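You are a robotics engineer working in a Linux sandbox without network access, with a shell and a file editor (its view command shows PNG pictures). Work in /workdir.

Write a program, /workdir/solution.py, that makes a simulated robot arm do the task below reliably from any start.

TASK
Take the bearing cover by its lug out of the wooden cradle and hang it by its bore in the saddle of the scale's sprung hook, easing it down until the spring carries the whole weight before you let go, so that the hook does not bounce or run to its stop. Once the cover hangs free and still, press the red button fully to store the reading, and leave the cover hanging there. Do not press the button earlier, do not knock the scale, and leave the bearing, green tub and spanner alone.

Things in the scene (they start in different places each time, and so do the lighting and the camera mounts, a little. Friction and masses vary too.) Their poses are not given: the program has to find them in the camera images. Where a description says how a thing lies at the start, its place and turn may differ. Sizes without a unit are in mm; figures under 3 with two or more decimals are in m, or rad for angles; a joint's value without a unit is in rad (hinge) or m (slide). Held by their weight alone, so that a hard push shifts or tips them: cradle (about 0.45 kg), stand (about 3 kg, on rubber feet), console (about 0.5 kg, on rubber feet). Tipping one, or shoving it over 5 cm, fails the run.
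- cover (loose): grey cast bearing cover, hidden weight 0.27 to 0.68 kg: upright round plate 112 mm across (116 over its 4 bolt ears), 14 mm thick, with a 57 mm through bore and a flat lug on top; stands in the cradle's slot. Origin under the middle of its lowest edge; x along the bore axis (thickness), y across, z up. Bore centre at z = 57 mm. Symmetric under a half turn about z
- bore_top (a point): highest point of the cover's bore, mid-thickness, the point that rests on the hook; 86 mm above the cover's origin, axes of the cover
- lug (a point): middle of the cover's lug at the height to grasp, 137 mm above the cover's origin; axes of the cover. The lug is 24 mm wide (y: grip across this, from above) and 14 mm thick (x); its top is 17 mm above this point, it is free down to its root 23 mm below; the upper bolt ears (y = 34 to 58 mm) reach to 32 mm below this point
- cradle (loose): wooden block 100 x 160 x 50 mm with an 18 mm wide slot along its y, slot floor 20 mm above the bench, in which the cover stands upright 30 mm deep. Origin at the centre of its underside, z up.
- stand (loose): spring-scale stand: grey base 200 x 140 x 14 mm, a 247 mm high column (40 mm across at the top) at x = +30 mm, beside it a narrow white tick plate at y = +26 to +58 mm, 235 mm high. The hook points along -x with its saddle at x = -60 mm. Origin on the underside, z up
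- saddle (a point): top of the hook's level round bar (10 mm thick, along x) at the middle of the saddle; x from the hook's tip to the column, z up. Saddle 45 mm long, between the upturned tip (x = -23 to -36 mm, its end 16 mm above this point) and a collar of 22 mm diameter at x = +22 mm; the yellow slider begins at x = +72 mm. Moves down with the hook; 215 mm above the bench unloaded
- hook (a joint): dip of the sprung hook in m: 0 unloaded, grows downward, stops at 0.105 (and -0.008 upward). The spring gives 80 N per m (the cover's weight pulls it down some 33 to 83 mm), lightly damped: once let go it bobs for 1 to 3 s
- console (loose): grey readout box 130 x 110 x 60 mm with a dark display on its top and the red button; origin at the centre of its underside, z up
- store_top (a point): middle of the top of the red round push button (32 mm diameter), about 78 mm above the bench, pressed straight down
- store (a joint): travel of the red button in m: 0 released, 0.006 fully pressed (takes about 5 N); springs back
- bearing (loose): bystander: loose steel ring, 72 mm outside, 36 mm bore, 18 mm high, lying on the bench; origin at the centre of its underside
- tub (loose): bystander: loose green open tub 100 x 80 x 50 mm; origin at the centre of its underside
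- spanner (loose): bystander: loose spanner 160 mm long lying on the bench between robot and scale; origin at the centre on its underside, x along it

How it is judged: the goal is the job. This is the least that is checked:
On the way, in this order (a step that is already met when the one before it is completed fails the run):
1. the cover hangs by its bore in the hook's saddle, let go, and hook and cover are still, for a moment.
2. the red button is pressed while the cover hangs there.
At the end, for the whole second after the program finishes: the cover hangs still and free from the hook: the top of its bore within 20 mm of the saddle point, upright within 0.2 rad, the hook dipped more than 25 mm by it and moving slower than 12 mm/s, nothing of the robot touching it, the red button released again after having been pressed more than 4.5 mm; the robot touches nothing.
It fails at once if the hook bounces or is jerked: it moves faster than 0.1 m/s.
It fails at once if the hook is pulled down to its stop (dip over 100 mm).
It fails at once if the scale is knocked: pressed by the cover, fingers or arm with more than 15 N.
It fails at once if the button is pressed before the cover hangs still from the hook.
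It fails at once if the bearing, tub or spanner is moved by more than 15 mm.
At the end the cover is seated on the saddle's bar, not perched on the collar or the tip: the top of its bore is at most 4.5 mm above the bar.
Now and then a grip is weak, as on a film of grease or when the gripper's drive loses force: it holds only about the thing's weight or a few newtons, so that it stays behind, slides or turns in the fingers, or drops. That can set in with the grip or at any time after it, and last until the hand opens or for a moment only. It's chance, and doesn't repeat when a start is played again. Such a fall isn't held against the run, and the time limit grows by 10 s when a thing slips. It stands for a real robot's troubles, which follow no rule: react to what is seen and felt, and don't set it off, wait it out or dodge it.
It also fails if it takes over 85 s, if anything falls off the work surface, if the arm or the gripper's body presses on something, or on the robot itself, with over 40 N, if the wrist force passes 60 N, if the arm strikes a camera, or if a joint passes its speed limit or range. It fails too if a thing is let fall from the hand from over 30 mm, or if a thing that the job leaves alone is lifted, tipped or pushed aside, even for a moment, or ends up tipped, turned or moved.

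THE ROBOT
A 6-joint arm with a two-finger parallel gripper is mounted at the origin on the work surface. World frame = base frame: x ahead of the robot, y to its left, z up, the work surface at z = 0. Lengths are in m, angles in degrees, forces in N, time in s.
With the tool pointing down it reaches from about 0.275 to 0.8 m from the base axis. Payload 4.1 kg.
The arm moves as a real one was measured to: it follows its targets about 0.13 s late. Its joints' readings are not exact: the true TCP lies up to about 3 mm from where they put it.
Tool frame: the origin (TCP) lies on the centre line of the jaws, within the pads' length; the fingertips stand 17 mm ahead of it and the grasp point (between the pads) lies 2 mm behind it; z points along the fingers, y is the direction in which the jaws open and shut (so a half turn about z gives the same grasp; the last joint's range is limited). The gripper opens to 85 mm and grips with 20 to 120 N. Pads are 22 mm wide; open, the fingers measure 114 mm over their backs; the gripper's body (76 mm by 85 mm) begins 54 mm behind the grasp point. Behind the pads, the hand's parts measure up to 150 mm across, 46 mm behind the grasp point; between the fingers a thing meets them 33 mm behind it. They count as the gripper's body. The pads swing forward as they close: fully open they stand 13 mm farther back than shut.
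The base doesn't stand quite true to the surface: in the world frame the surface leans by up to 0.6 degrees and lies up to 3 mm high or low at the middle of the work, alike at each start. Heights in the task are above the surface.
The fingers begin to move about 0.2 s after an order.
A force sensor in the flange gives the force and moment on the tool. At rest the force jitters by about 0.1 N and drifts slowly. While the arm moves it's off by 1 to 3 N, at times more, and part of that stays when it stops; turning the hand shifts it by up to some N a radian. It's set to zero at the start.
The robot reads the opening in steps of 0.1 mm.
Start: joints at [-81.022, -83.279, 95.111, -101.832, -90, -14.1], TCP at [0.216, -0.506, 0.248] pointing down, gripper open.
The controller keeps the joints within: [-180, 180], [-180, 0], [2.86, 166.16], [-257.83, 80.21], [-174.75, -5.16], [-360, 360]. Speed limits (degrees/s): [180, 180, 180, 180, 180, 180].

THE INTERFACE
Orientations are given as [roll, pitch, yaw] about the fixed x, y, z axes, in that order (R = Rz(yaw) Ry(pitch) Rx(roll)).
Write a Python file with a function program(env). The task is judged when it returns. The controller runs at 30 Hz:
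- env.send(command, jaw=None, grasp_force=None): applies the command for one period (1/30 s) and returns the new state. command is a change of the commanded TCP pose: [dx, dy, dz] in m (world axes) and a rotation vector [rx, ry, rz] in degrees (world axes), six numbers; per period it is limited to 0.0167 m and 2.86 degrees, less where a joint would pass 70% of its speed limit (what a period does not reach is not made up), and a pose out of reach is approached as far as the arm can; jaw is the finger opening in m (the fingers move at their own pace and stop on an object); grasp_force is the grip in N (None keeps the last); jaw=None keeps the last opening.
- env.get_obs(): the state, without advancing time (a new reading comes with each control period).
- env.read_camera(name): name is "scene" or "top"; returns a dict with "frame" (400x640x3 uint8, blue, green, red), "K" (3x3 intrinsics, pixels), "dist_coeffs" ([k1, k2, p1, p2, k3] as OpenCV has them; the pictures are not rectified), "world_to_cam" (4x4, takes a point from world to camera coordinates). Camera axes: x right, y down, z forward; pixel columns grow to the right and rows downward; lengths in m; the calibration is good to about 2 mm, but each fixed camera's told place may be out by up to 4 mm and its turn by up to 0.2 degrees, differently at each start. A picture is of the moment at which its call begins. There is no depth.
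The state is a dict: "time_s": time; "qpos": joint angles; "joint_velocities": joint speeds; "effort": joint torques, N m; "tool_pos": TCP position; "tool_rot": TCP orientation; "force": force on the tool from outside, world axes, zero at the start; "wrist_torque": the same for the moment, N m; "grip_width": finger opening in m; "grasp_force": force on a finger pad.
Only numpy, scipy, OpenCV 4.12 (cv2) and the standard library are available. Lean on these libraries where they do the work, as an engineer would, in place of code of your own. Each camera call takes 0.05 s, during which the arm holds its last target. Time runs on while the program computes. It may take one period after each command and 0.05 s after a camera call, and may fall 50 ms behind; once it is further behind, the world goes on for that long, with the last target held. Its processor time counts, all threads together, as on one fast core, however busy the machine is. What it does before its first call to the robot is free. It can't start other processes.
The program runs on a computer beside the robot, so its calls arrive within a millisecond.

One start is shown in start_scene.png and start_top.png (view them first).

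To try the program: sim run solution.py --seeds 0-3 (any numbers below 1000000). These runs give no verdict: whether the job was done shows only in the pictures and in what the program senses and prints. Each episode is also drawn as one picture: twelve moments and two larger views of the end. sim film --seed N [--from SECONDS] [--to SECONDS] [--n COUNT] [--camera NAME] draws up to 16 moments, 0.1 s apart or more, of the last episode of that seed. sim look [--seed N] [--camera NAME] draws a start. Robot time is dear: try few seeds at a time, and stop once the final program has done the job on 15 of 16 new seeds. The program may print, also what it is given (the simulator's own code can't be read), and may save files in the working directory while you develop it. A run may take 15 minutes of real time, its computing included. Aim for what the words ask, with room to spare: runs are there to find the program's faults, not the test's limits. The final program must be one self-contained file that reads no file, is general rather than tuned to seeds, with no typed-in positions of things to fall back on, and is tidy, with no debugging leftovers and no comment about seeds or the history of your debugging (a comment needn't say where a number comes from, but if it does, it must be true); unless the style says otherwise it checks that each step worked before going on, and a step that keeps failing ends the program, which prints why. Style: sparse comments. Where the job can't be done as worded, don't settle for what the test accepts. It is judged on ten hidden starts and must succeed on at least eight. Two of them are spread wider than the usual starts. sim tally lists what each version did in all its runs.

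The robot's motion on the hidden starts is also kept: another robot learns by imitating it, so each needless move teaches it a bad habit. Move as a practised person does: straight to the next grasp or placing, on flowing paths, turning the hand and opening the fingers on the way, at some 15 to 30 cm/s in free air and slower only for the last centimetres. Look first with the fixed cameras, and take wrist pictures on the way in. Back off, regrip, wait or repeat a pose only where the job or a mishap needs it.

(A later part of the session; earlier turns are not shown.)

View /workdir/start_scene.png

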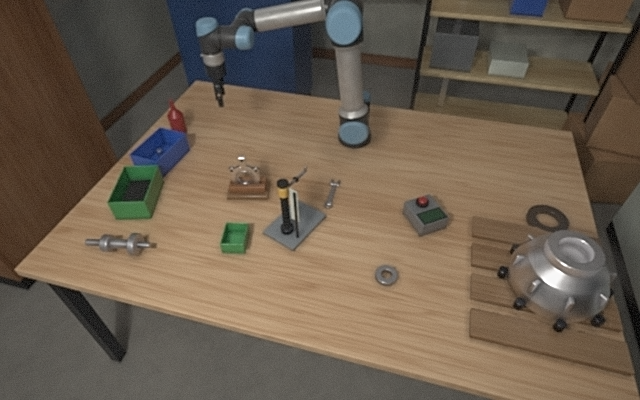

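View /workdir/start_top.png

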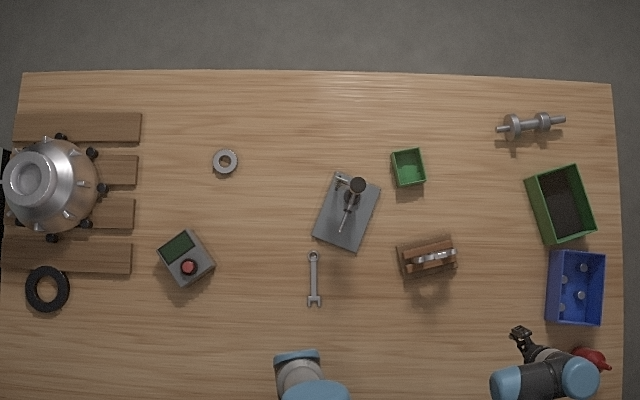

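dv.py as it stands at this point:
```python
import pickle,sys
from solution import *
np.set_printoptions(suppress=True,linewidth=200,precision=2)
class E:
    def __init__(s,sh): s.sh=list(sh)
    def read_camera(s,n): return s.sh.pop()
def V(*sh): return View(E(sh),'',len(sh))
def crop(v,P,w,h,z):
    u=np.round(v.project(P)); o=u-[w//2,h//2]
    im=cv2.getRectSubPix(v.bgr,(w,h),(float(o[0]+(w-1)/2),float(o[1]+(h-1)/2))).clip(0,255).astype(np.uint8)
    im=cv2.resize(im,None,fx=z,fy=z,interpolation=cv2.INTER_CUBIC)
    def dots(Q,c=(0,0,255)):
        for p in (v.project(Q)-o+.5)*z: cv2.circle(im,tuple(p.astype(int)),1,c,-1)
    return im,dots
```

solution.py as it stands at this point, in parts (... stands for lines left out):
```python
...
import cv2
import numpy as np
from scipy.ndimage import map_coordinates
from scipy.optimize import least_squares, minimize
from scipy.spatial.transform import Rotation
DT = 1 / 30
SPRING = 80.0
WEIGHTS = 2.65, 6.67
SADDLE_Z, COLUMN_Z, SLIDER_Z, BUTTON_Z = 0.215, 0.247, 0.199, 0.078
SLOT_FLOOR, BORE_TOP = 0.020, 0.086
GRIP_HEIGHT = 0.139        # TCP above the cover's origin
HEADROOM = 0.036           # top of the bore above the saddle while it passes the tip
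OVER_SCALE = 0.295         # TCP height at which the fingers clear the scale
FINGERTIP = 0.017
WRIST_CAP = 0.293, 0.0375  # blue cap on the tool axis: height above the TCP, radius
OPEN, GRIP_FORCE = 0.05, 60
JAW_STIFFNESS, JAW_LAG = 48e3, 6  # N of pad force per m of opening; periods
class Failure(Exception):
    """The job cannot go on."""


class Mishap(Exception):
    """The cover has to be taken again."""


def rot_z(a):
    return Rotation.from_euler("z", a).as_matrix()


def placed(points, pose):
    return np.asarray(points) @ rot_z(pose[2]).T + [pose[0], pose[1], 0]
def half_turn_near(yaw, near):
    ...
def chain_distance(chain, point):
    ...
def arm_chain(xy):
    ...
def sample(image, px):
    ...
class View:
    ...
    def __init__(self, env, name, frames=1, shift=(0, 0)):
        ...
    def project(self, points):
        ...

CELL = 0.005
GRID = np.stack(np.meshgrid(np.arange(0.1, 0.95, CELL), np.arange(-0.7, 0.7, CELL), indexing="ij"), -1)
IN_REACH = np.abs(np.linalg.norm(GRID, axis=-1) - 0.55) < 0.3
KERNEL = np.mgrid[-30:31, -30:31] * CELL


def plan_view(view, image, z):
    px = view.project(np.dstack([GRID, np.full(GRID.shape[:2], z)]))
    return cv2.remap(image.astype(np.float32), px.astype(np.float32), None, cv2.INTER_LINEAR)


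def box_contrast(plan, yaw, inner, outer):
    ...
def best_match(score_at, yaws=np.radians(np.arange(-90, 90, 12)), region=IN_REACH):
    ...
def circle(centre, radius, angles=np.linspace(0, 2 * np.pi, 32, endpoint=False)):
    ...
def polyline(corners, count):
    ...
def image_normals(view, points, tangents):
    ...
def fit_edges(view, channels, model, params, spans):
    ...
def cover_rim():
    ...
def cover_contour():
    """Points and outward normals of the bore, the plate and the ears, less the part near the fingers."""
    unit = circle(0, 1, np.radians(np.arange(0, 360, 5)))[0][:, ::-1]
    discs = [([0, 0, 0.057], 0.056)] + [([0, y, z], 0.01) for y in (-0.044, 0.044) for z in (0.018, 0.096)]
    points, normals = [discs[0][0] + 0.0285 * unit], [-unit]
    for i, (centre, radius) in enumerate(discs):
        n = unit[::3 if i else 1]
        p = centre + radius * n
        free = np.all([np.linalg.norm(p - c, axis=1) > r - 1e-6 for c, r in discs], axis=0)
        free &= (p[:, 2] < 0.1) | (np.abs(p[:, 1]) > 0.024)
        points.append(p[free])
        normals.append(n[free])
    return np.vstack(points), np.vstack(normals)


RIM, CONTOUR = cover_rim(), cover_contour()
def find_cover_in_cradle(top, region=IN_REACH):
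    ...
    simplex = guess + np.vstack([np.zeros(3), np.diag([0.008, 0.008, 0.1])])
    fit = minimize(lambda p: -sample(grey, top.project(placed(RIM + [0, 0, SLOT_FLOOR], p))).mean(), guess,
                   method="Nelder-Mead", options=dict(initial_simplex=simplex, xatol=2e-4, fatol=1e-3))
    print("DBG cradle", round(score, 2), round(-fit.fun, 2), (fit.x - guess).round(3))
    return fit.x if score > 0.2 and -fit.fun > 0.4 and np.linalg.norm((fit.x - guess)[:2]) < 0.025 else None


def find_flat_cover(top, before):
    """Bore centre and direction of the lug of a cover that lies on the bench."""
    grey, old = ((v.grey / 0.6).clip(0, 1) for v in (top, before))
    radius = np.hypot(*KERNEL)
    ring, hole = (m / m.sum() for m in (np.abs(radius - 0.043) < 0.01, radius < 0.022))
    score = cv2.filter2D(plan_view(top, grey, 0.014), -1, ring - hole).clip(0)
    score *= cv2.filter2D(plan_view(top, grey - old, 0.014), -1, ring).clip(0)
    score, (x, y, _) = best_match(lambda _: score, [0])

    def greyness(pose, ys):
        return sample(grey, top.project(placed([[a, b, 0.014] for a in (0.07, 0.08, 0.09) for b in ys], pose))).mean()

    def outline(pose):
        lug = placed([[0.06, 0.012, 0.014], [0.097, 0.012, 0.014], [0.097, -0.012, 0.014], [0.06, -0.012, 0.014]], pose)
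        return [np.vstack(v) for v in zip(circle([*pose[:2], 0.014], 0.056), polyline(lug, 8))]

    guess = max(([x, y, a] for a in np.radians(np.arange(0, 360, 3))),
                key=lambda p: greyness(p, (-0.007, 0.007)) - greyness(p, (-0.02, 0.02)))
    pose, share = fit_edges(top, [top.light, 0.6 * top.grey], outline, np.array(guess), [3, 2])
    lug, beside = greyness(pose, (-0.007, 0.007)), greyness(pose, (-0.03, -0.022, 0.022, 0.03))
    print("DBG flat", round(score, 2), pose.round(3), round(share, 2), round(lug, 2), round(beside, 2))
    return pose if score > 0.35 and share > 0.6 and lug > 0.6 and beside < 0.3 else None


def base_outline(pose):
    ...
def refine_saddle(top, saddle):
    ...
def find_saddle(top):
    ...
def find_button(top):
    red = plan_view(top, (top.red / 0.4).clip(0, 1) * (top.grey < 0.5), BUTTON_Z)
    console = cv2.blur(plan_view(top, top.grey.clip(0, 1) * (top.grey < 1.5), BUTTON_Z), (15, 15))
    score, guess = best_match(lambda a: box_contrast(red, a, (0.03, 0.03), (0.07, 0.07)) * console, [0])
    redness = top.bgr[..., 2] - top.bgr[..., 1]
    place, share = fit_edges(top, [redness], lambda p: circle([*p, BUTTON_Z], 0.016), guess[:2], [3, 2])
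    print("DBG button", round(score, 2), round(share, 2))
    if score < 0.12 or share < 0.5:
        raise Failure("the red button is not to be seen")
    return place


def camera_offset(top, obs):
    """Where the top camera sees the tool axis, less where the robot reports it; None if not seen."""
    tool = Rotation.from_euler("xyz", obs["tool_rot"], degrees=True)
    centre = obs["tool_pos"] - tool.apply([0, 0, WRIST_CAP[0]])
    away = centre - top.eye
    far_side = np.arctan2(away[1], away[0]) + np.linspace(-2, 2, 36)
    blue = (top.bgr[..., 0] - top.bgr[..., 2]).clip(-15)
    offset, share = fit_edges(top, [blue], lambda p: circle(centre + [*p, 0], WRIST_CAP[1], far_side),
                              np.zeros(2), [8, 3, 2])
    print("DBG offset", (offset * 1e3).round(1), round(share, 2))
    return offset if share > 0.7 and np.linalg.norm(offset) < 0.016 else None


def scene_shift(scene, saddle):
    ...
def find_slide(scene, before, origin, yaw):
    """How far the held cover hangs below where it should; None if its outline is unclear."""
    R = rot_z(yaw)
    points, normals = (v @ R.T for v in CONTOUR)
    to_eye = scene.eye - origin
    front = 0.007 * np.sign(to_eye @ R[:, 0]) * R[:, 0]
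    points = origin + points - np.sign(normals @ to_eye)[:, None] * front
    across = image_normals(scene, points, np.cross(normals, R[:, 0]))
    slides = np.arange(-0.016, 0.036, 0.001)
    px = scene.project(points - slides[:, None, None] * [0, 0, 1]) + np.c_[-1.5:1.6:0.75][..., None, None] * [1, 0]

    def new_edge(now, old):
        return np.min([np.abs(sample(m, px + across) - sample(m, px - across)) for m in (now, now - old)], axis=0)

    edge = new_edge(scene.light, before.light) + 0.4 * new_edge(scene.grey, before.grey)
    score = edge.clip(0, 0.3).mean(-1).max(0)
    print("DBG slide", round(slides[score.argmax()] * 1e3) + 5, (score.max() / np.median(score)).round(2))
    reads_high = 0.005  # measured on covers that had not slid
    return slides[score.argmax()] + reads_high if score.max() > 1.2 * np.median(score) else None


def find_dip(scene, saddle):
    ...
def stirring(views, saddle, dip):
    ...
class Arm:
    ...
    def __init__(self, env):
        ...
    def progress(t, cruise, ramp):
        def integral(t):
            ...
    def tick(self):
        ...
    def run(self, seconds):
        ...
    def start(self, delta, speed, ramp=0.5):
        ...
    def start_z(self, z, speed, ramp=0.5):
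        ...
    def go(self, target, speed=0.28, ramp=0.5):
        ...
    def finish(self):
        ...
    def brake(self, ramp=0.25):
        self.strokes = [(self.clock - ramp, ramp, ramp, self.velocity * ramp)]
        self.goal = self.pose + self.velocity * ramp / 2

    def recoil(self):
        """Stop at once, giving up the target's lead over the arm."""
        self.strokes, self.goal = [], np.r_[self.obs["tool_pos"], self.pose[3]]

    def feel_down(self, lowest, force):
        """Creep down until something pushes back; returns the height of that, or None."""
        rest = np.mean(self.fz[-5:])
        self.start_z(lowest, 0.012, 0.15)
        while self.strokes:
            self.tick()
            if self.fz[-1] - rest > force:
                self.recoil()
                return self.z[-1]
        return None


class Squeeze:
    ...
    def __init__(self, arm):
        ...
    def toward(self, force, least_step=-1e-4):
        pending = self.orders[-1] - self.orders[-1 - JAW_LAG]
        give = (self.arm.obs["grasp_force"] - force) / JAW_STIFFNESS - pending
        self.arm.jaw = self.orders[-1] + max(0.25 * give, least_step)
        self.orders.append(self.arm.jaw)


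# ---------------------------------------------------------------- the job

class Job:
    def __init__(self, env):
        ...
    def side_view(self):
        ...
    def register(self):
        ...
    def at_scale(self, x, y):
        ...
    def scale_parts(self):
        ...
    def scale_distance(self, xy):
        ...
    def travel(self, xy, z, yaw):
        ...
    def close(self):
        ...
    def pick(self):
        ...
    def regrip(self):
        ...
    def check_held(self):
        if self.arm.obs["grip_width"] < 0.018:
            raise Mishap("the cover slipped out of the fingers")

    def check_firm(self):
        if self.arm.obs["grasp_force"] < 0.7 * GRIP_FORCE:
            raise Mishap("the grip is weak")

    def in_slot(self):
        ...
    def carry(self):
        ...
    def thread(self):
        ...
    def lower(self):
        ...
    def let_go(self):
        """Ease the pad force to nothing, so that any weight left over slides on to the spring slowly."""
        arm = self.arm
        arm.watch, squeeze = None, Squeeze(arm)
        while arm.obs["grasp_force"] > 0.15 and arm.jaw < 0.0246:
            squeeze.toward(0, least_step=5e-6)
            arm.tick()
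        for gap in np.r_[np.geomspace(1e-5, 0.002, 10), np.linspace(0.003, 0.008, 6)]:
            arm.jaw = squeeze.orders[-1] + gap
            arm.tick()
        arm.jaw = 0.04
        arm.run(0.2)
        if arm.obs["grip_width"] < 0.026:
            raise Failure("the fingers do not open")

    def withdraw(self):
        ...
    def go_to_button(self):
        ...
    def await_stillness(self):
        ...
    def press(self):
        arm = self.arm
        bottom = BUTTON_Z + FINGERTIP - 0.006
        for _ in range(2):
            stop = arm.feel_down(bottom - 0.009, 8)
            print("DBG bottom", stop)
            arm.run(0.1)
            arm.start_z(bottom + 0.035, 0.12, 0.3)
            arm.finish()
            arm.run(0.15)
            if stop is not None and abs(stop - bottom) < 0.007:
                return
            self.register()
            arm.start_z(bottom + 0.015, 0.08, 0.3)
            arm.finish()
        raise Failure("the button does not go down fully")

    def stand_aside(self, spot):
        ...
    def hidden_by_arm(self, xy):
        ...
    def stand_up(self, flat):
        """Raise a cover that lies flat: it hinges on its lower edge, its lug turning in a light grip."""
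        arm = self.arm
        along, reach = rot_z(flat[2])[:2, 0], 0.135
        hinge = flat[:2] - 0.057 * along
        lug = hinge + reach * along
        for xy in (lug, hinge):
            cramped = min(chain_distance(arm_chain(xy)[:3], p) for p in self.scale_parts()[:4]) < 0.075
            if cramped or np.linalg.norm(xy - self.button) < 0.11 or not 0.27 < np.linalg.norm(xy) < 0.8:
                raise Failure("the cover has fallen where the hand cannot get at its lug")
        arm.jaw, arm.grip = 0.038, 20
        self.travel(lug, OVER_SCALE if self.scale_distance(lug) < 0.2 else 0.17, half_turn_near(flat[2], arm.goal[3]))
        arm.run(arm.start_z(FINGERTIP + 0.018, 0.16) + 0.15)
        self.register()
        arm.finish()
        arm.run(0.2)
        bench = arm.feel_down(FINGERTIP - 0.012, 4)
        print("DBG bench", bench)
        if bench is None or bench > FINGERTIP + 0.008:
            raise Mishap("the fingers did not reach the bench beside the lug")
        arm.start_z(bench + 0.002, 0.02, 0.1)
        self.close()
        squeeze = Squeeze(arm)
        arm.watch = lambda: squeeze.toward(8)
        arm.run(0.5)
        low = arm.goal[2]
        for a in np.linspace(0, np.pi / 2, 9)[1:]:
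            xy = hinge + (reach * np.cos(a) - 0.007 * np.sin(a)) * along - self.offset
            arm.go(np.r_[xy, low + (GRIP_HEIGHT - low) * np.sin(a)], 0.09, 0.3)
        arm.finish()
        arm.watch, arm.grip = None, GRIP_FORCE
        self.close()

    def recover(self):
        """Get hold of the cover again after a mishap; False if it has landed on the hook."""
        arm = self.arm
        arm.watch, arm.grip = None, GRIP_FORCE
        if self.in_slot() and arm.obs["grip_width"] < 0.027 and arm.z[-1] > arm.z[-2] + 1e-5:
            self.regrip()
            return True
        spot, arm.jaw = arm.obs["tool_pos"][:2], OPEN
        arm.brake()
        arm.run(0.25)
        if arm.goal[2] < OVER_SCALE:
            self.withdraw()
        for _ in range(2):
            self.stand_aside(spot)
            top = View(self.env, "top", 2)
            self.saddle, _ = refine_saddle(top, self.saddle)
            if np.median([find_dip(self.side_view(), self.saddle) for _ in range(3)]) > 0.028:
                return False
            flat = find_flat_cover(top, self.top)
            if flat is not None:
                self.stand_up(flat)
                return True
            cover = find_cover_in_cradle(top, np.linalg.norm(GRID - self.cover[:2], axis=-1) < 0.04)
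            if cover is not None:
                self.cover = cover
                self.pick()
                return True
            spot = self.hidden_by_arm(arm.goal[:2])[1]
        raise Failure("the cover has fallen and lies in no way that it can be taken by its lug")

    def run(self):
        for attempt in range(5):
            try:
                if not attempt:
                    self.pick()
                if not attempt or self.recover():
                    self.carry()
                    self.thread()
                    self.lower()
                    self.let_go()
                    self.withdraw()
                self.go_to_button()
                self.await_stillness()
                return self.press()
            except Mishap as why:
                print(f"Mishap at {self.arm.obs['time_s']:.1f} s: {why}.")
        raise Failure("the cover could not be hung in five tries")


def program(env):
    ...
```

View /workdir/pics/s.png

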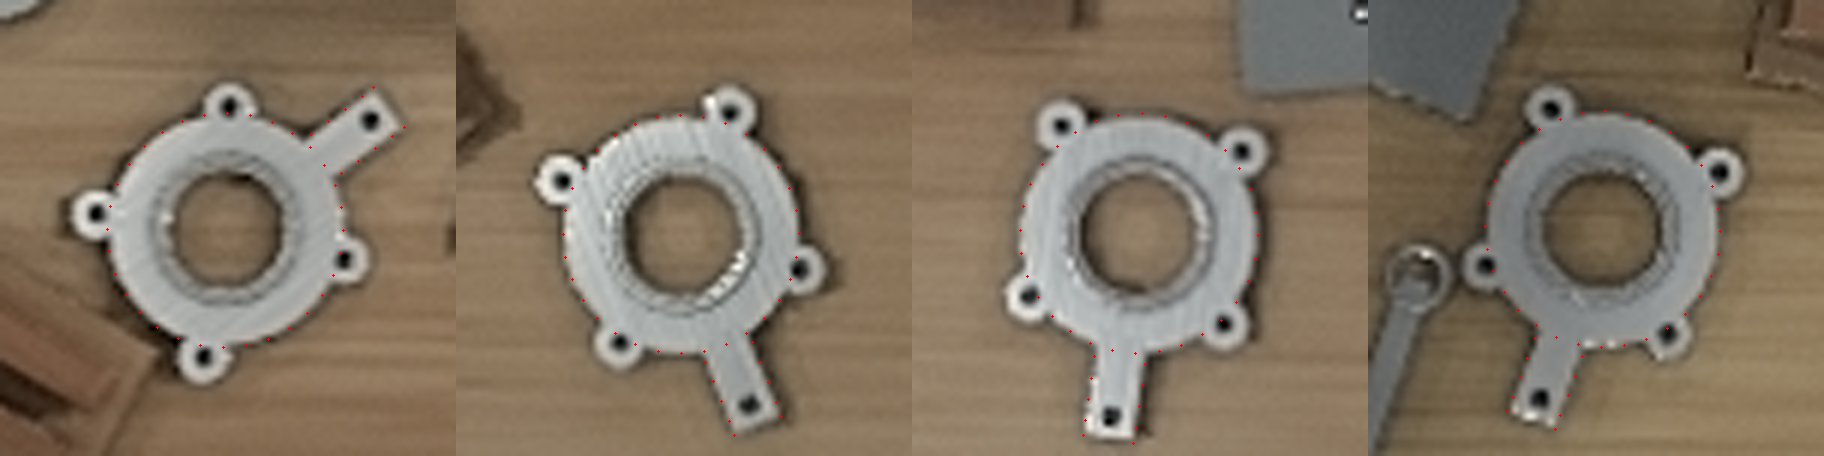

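```bash
cd /workdir; python3 - <<'E'
s=open('solution.py').read()
def rep(a,b):
    global s
    assert s.count(a)==1,a
    s=s.replace(a,b)
rep('''    discs = [([0, 0, 0.057], 0.056)] + [([0, y, z], 0.01) for y in (-0.044, 0.044) for z in (0.018, 0.096)]
''','''    ears = [([0, side * y, z], 0.0115) for side in (-1, 1) for y, z in ((0.046, 0.093), (0.043, 0.014))]
    discs = [([0, 0, 0.057], 0.056)] + ears
''')
rep('''def rot_z(a):''','''class Slip(Mishap):
    """The grip has given way."""


def rot_z(a):''')
rep('raise Mishap("the cover slipped','raise Slip("the cover slipped'); rep('raise Mishap("the grip is weak','raise Slip("the grip is weak')
rep('def recover(self):','def recover(self, mishap):')
rep('if self.in_slot() and arm.obs["grip_width"] < 0.027 and arm.z[-1] > arm.z[-2] + 1e-5:','if isinstance(mishap, Slip) and self.in_slot():')
rep('''        for attempt in range(5):
            try:
                if not attempt:
                    self.pick()
                if not attempt or self.recover():''','''        mishap = None
        for _ in range(5):
            try:
                if mishap is None:
                    self.pick()
                if mishap is None or self.recover(mishap):''')
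rep('''{why}.")
        raise Failure("the cover could''','''{why}.")
                mishap = why
        raise Failure("the cover could''')
rep('def find_flat_cover(top, before):','def find_flat_cover(top, before, region):')
rep('best_match(lambda _: score, [0])','best_match(lambda _: score, [0], region)')
rep('find_flat_cover(top, self.top)','find_flat_cover(top, self.top, within(0.3, dropped))')
rep('np.linalg.norm(GRID - self.cover[:2], axis=-1) < 0.04)','within(0.04, self.cover[:2]))')
rep('''        spot, arm.jaw = arm.obs["tool_pos"][:2], OPEN
''','''        spot = dropped = arm.obs["tool_pos"][:2]
        arm.jaw = OPEN
''')
rep('''def plan_view(''','''def within(radius, xy):
    return np.linalg.norm(GRID - xy, axis=-1) < radius


def plan_view(''')
open('solution.py','w').write(s)
E
cat > t12.py <<'E'
from dv import *
import glob,io,contextlib
for f in sorted(glob.glob('logs/r*.pkl')):
    log,pics=pickle.load(open(f,'rb'))
    I=[i for i,p in enumerate(pics) if p[1]=='scene' and p[0] in('carry','side_view')]
    b=io.StringIO()
    with contextlib.redirect_stdout(b):
        top=V(pics[0][3],pics[1][3]); sc=V(pics[2][3],pics[3][3]); S=find_saddle(top); sh=scene_shift(sc,S)
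        if not I or pics[I[0]][2]['grasp_force']<20: continue
        i=I[0]; r=[p for p in pics[:i] if p[0]=='register'][-1]; off=camera_offset(V(r[3]),r[2]); o=pics[i][2]
        now=View(E([pics[i][3]]),'',1,sh); find_slide(now,sc,o['tool_pos']+[*off,-GRIP_HEIGHT],np.radians(o['tool_rot'][2]))
    print(f,b.getvalue().split('\n')[-2])
E
python3 t12.py; cat solution.py harness.py drop.py > dev.py; sim run dev.py --seeds 13,17,18 | grep -v -e 'DBG offset' -e 'DBG stand' -e 'DBG button'
```

```text
logs/r10075.pkl DBG slide -4 1.7
logs/r13105.pkl DBG slide -2 2.04
logs/r18664.pkl DBG slide 26 1.81
logs/r2.pkl DBG slide -5 2.07
logs/r3.pkl DBG slide -1 1.6
logs/r4.pkl DBG slide -2 1.97
logs/r5818.pkl DBG slide -4 1.6
logs/r6188.pkl DBG slide -2 1.83
logs/r7679.pkl DBG slide 0 1.63
logs/r8013.pkl DBG slide 2 1.65
logs/r9249.pkl DBG slide -3 1.64
seed 13: ran (24.8 s, 0.13 s of it while the program computed)
  peaks (forces smoothed over 0.04 s; joint_speed as a share of its limit): {'wrist_N': 37.73, 'joint_speed': 0.43}
  printed:
    DBG cradle 0.43 0.65 [-0.001  0.011  0.094]
    DBG [0.389 0.386 0.618] [ 0.469 -0.082  0.17 ] [ 0.451 -0.316]
    DROP at 37 [0.382 0.31  0.297]
    Mishap at 7.2 s: the cover slipped out of the fingers.
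    DBG flat 0.79 [0.338 0.204 3.483] 0.88 1.0 0.17
    DBG bench 0.012891880645795073
    DBG slide 35 1.12
    The cover touched the hook; backing off.
    DBG slide 35 1.11
    The cover touched the hook; backing off.
    DBG slide 32 1.07
    The cover touched the hook; backing off.
    Stopped: the bore does not pass over the hook.
    log 19805
seed 17: ran (33.17 s, 0.13 s of it while the program computed)
  peaks (forces smoothed over 0.04 s; joint_speed as a share of its limit): {'wrist_N': 29.87, 'joint_speed': 0.25}
  printed:
    DBG cradle 0.69 0.66 [-0.     0.007  0.034]
    DBG [ 0.55   0.277 -0.07 ] [0.527 0.061 0.083] [ 0.47  -0.252]
    DROP at 35 [0.517 0.229 0.291]
    Mishap at 7.1 s: the cover slipped out of the fingers.
    DBG flat 0.7 [0.402 0.172 3.017] 0.95 1.0 0.27
    DBG bench 0.012894335607292405
    DBG slide -3 1.84
    DBG W 6.21 balance [0.1903 0.193  0.201 ] dip 0.0521
    DBG dip 0.0781 6.25 stir 2.5
    DBG bottom 0.0918831561461578
    The cover hangs on the scale and the reading is stored.
    log 20203
seed 18: ran (36.93 s, 0.16 s of it while the program computed)
  peaks (forces smoothed over 0.04 s; joint_speed as a share of its limit): {'wrist_N': 22.69, 'joint_speed': 0.2}
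  printed:
    DBG cradle 0.46 0.61 [-0.01   0.001 -0.106]
    DBG [ 0.615 -0.299 -0.211] [ 0.634 -0.032 -0.374] [0.38  0.249]
    DROP at 37 [ 0.589 -0.232  0.297]
    Mishap at 5.6 s: the cover slipped out of the fingers.
    DBG flat 0.96 [ 0.509 -0.143  2.8  ] 0.95 1.0 0.03
    DBG bench 0.014091986060936312
    DBG slide 8 1.14
    DBG W 5.24 balance [0.2024 0.2076 0.2155] dip 0.0426
    DBG dip 0.0615 4.92 stir 2.0
    DBG bottom 0.08977107300599525
    The cover hangs on the scale and the reading is stored.
    log 21265
seed 13 drawn, picture: /workdir/pics/film_38_13.png
seed 17 drawn, picture: /workdir/pics/film_38_17.png
seed 18 drawn, picture: /workdir/pics/film_38_18.png
3 run
```

```bash
cd /workdir; python3 plot.py logs/r19805.pkl pics/p0.png 11 25; python3 plot.py logs/r21265.pkl pics/p1.png 10 32; sim film --seed 13 --from 13.5 --to 21 --n 16; cat > t13.py <<'E'
from dv import *
T=[]
for f in sys.argv[1:]:
    log,pics=pickle.load(open(f,'rb'))
    th=[l['time_s'] for l in log if l['tag']=='thread'][0]
    p=[p for p in pics if p[1]=='scene' and p[2]['time_s']>th-.2][0]
    T.append(crop(V(p[3]),p[2]['tool_pos']-[0,0,.07],70,80,7)[0])
cv2.imwrite('pics/s.png',np.hstack(T))
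E
python3 t13.py logs/r{19805,20203,21265}.pkl
```

View /workdir/pics/s.png

View /workdir/pics/p0.png

View /workdir/pics/p1.png

```text
picture: /workdir/pics/part_0_13.png
```

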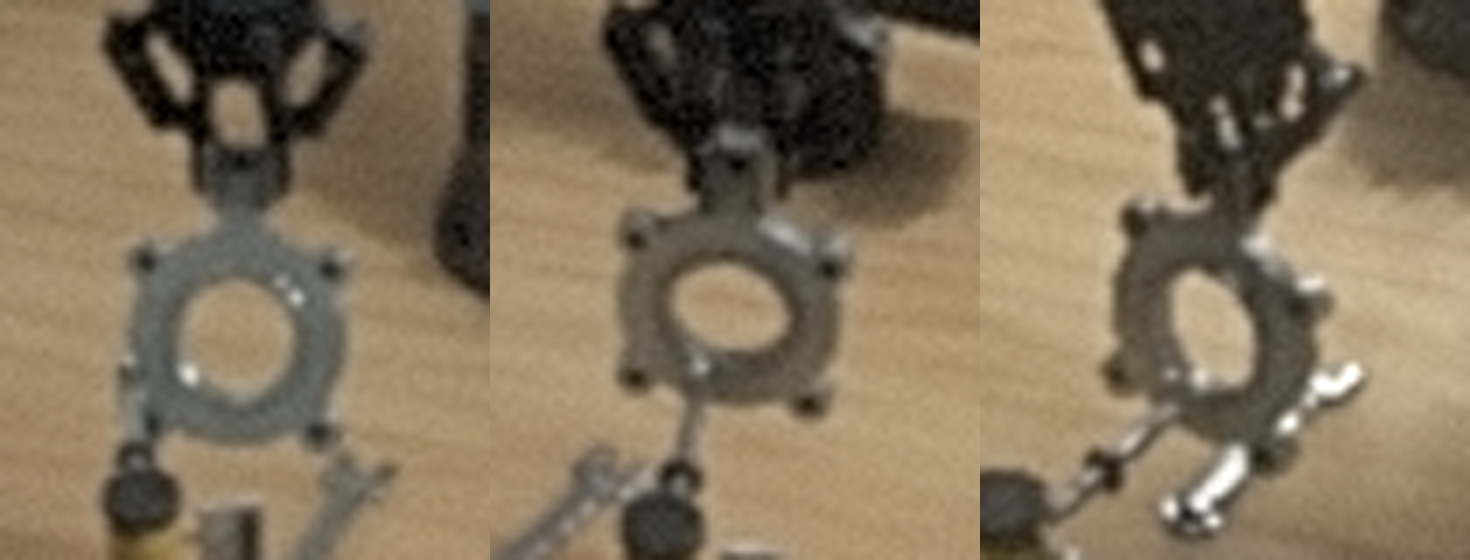

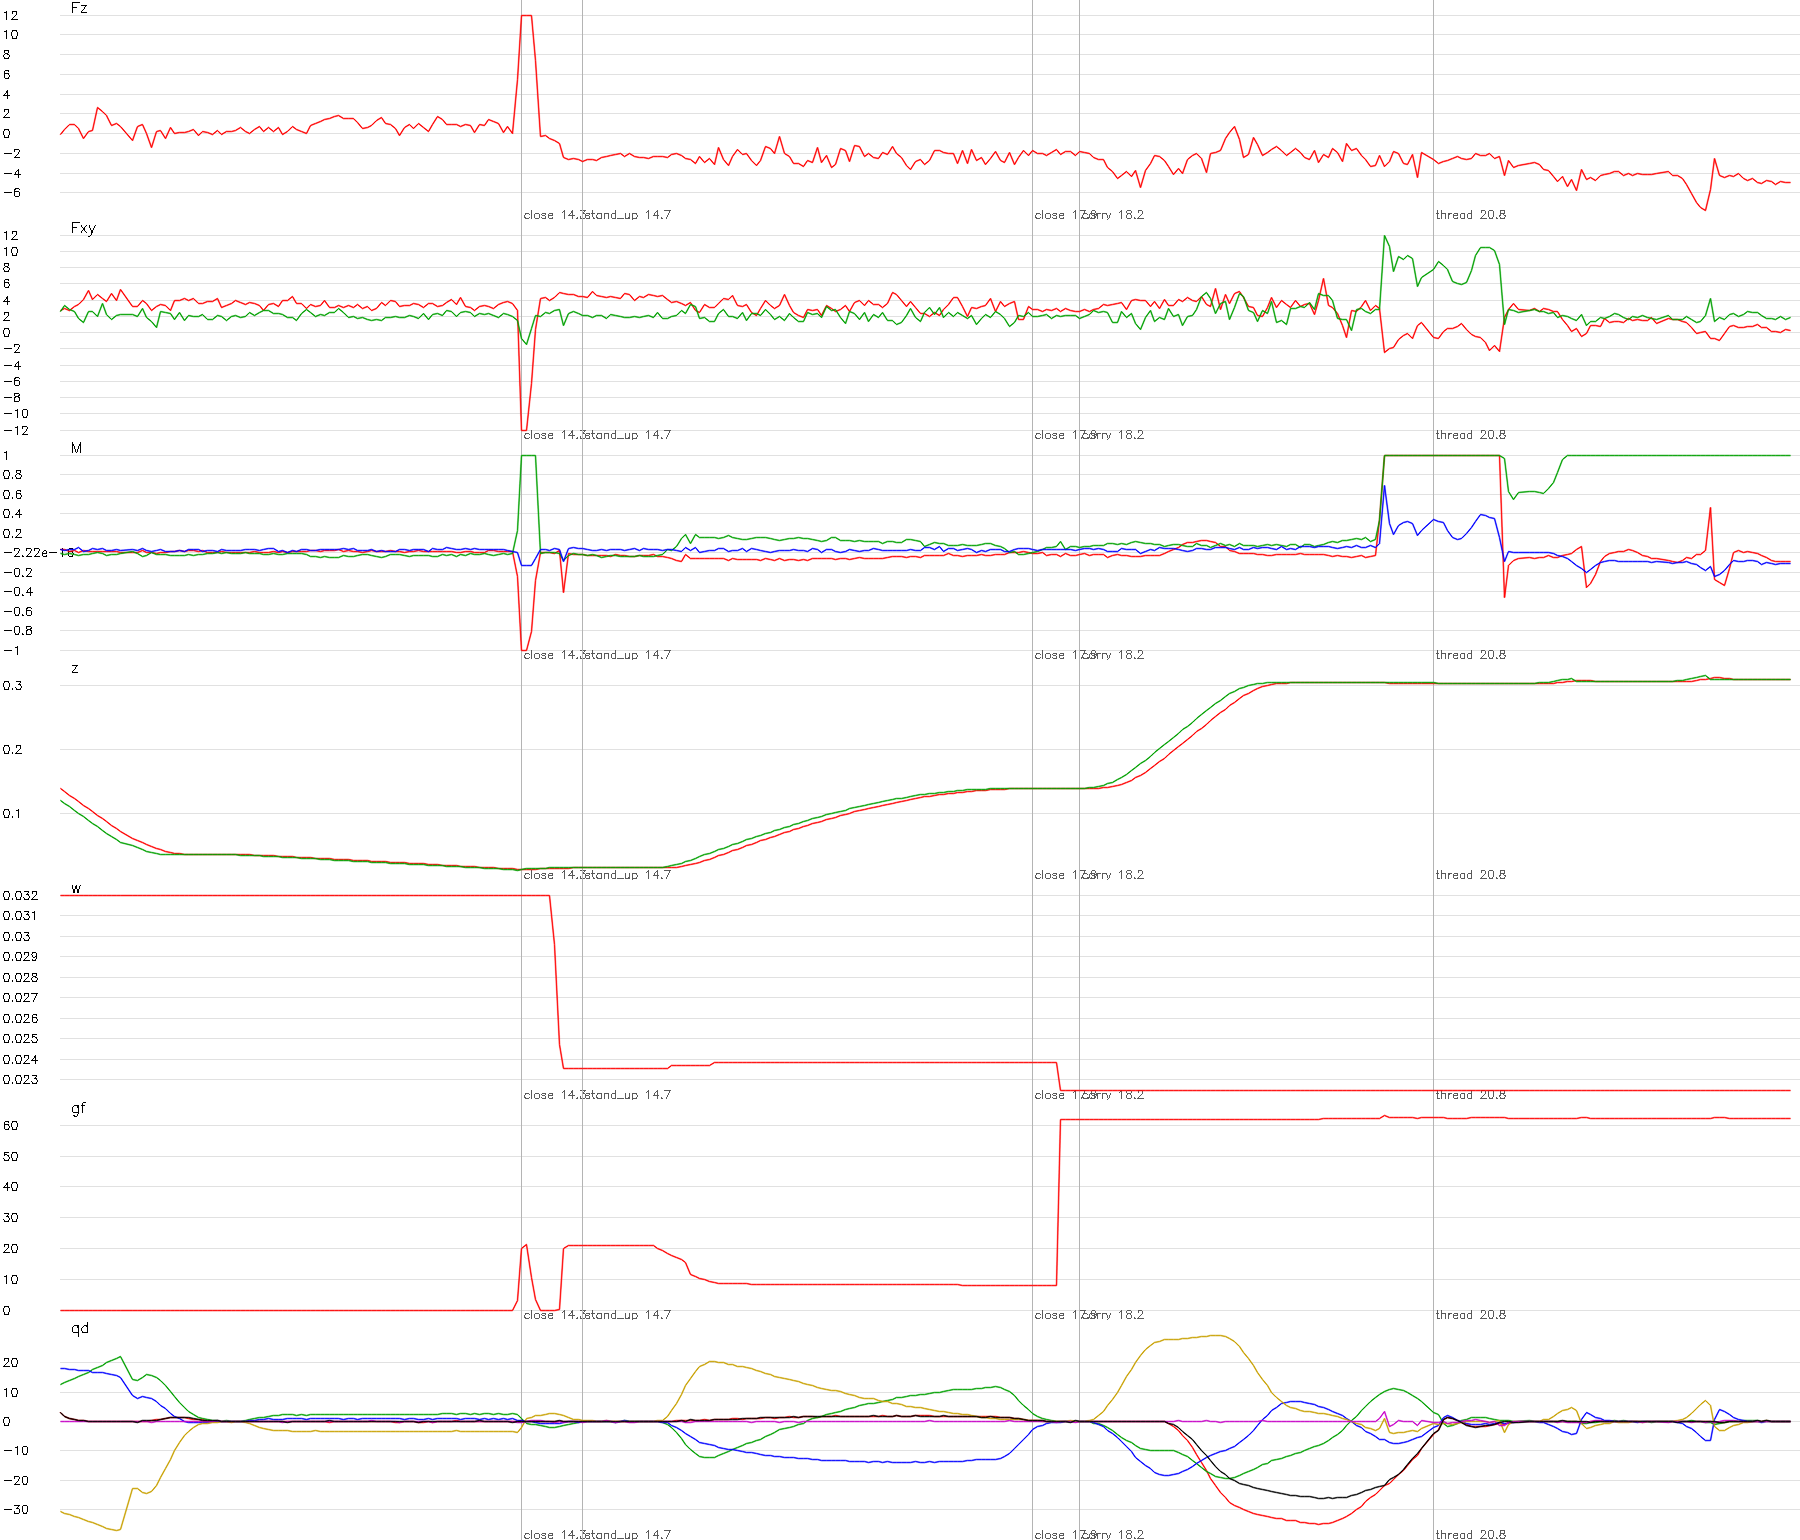

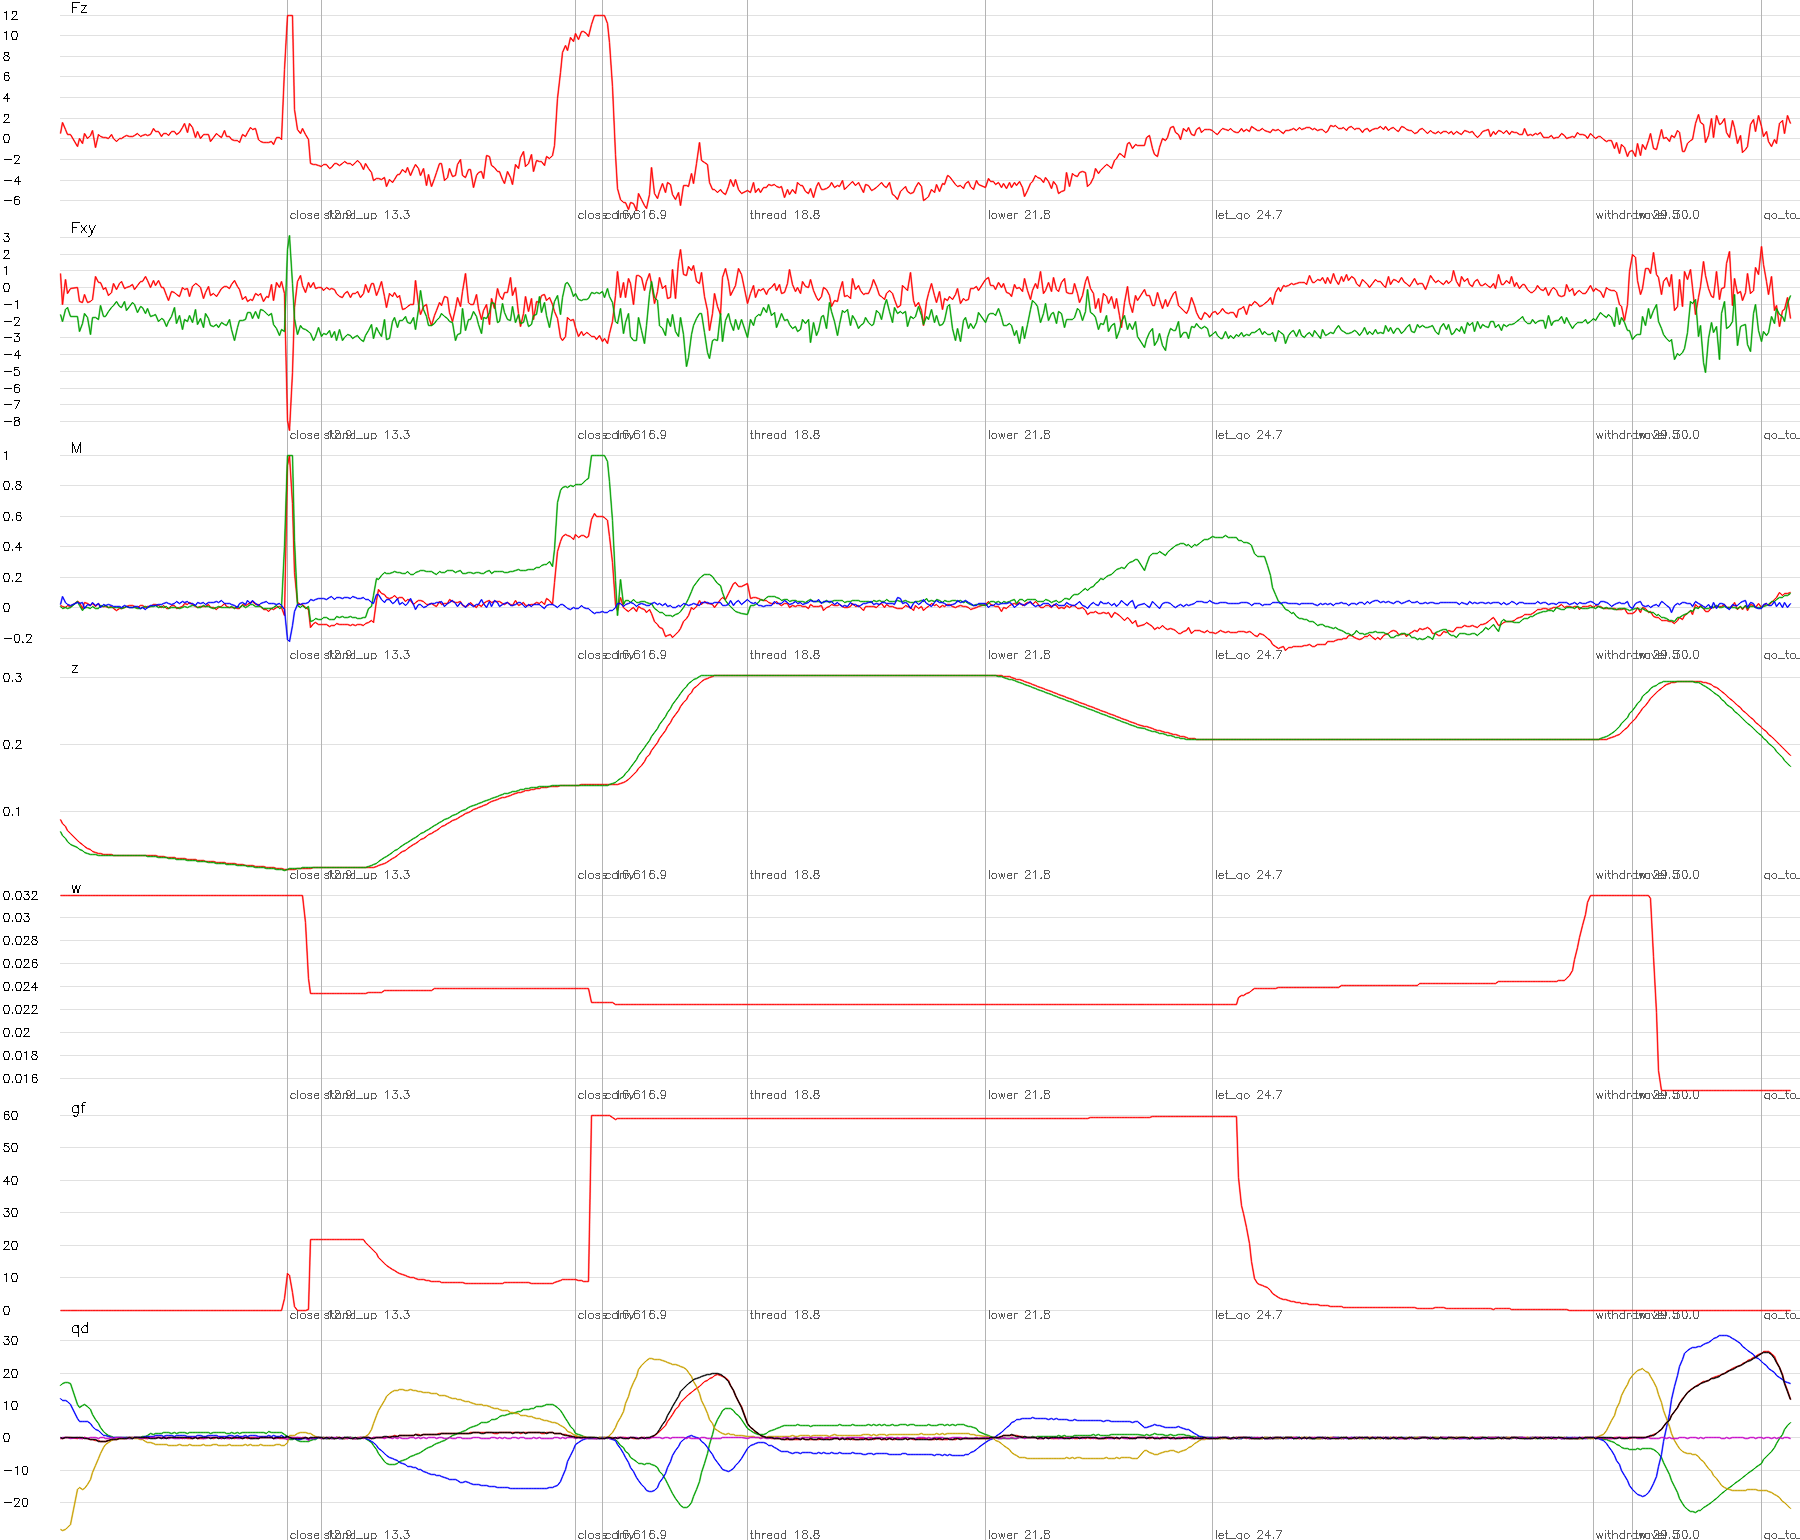

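```bash
cd /workdir; python3 - <<'E'
s=open('solution.py').read()
def rep(a,b):
    global s
    assert s.count(a)==1,a
    s=s.replace(a,b)
rep('reads_high = 0.005','reads_high = 0.007'); rep('* 1e3) + 5,','* 1e3) + 7,')
rep('np.arange(-0.016, 0.036, 0.001)','np.arange(-0.018, 0.03, 0.001)')
rep('def feel_down(self, lowest, force):','def feel_down(self, lowest, force, speed):'); rep('self.start_z(lowest, 0.012, 0.15)','self.start_z(lowest, speed, 0.15)')
rep('feel_down(bottom - 0.009, 8)','feel_down(bottom - 0.009, 8, 0.012)')
rep('arm.start_z(FINGERTIP + 0.018, 0.16)','arm.start_z(0.025, 0.16)')
rep('feel_down(FINGERTIP - 0.012, 4)','feel_down(0.004, 3, 0.007)'); rep('bench > FINGERTIP + 0.008','bench > 0.02')
rep('''            arm.go(np.r_[xy, low + (GRIP_HEIGHT - low) * np.sin(a)], 0.09, 0.3)
        arm.finish()
        arm.watch, arm.grip = None, GRIP_FORCE
''','''            arm.go(np.r_[xy, low + (GRIP_HEIGHT + 0.012 - low) * np.sin(a)], 0.09, 0.3)
        arm.finish()
        arm.watch = None
        squeeze.ease_to(1)  # the cover swings plumb as it begins to slide, and lands upright
        arm.start_z(GRIP_HEIGHT, 0.05, 0.2)
        arm.finish()
        arm.grip = GRIP_FORCE
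''')
rep('''        self.orders.append(self.arm.jaw)
''','''        self.orders.append(self.arm.jaw)

    def ease_to(self, force):
        while self.arm.obs["grasp_force"] > force and self.orders[-1] < 0.0246:
            self.toward(0, least_step=5e-6)
            self.arm.tick()
''')
rep('''        while arm.obs["grasp_force"] > 0.15 and arm.jaw < 0.0246:
            squeeze.toward(0, least_step=5e-6)
            arm.tick()
''','''        squeeze.ease_to(0.15)
''')
open('solution.py','w').write(s)
E
cat solution.py harness.py drop.py > dev.py; sim run dev.py --seeds 12,13,15,18 | grep -v -e 'DBG offset' -e 'DBG stand' -e 'DBG button'
```

```text
seed 12: ran (39.43 s, 0.15 s of it while the program computed)
  peaks (forces smoothed over 0.04 s; joint_speed as a share of its limit): {'wrist_N': 13.88, 'joint_speed': 0.34}
  printed:
    DBG cradle 0.62 0.63 [ 0.005 -0.014  0.019]
    DBG [ 0.53   0.266 -0.505] [ 0.618 -0.049 -0.332] [ 0.585 -0.206]
    DROP at 23 [0.529 0.265 0.228]
    Mishap at 6.5 s: the cover slipped out of the fingers.
    DBG flat 0.96 [0.558 0.124 5.231] 0.88 1.0 0.04
    DBG bench 0.013230766363887762
    DBG slide 12 1.49
    DBG W 2.65 balance [0.2469 0.2383 0.2452] dip 0.0068
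    DBG W 2.65 balance [0.2452 0.2377 0.2356] dip 0.0231
    DBG dip 0.0376 3.01 stir 2.1
    DBG bottom 0.09180752351615912
    The cover hangs on the scale and the reading is stored.
    log 25191
seed 13: ran (37.04 s, 0.17 s of it while the program computed)
  peaks (forces smoothed over 0.04 s; joint_speed as a share of its limit): {'wrist_N': 25.34, 'joint_speed': 0.43}
  printed:
    DBG cradle 0.43 0.65 [-0.001  0.011  0.094]
    DBG [0.389 0.386 0.618] [ 0.469 -0.082  0.17 ] [ 0.451 -0.316]
    DROP at 37 [0.382 0.31  0.297]
    Mishap at 7.3 s: the cover slipped out of the fingers.
    DBG flat 0.78 [0.331 0.224 3.497] 0.91 1.0 0.16
    DBG bench 0.012834547799912728
    DBG slide 25 1.06
    DBG W 2.9 balance [0.2318 0.2356 0.2483] dip 0.0192
    DBG dip 0.0331 2.64 stir 1.8
    DBG bottom 0.0922543671814098
    The cover hangs on the scale and the reading is stored.
    log 23805
seed 15: ran (10.86 s, 0.14 s of it while the program computed)
  peaks (forces smoothed over 0.04 s; joint_speed as a share of its limit): {'wrist_N': 6.72, 'joint_speed': 0.26}
  printed:
    DBG cradle 0.54 0.58 [ 0.005 -0.    -0.081]
    DBG [ 0.445  0.255 -0.605] [ 0.529 -0.085 -0.566] [ 0.428 -0.288]
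    DROP at 55 [0.456 0.069 0.304]
    DBG slide 34 1.53
    Mishap at 7.5 s: the cover slipped out of the fingers.
    DBG flat 0.75 [ 0.314 -0.169  5.137] 0.8 1.0 0.1
    Stopped: the cover has fallen where the hand cannot get at its lug.
    log 22763
seed 18: ran (35.33 s, 0.17 s of it while the program computed)
  peaks (forces smoothed over 0.04 s; joint_speed as a share of its limit): {'wrist_N': 22.69, 'joint_speed': 0.2}
  printed:
    DBG cradle 0.46 0.61 [-0.01   0.001 -0.106]
    DBG [ 0.615 -0.299 -0.211] [ 0.634 -0.032 -0.374] [0.38  0.249]
    DROP at 37 [ 0.589 -0.232  0.297]
    Mishap at 5.6 s: the cover slipped out of the fingers.
    DBG flat 0.96 [ 0.509 -0.143  2.808] 0.95 1.0 0.03
    DBG bench 0.014103342821594663
    DBG slide -1 1.77
    DBG W 5.43 balance [0.2001 0.2025 0.2155] dip 0.0419
    DBG dip 0.0621 4.96 stir 2.2
    DBG bottom 0.08976978708704449
    The cover hangs on the scale and the reading is stored.
    log 24265
seed 12 drawn, picture: /workdir/pics/film_42_12.png
seed 13 drawn, picture: /workdir/pics/film_42_13.png
seed 15 drawn, picture: /workdir/pics/film_42_15.png
seed 18 drawn, picture: /workdir/pics/film_42_18.png
4 run
```

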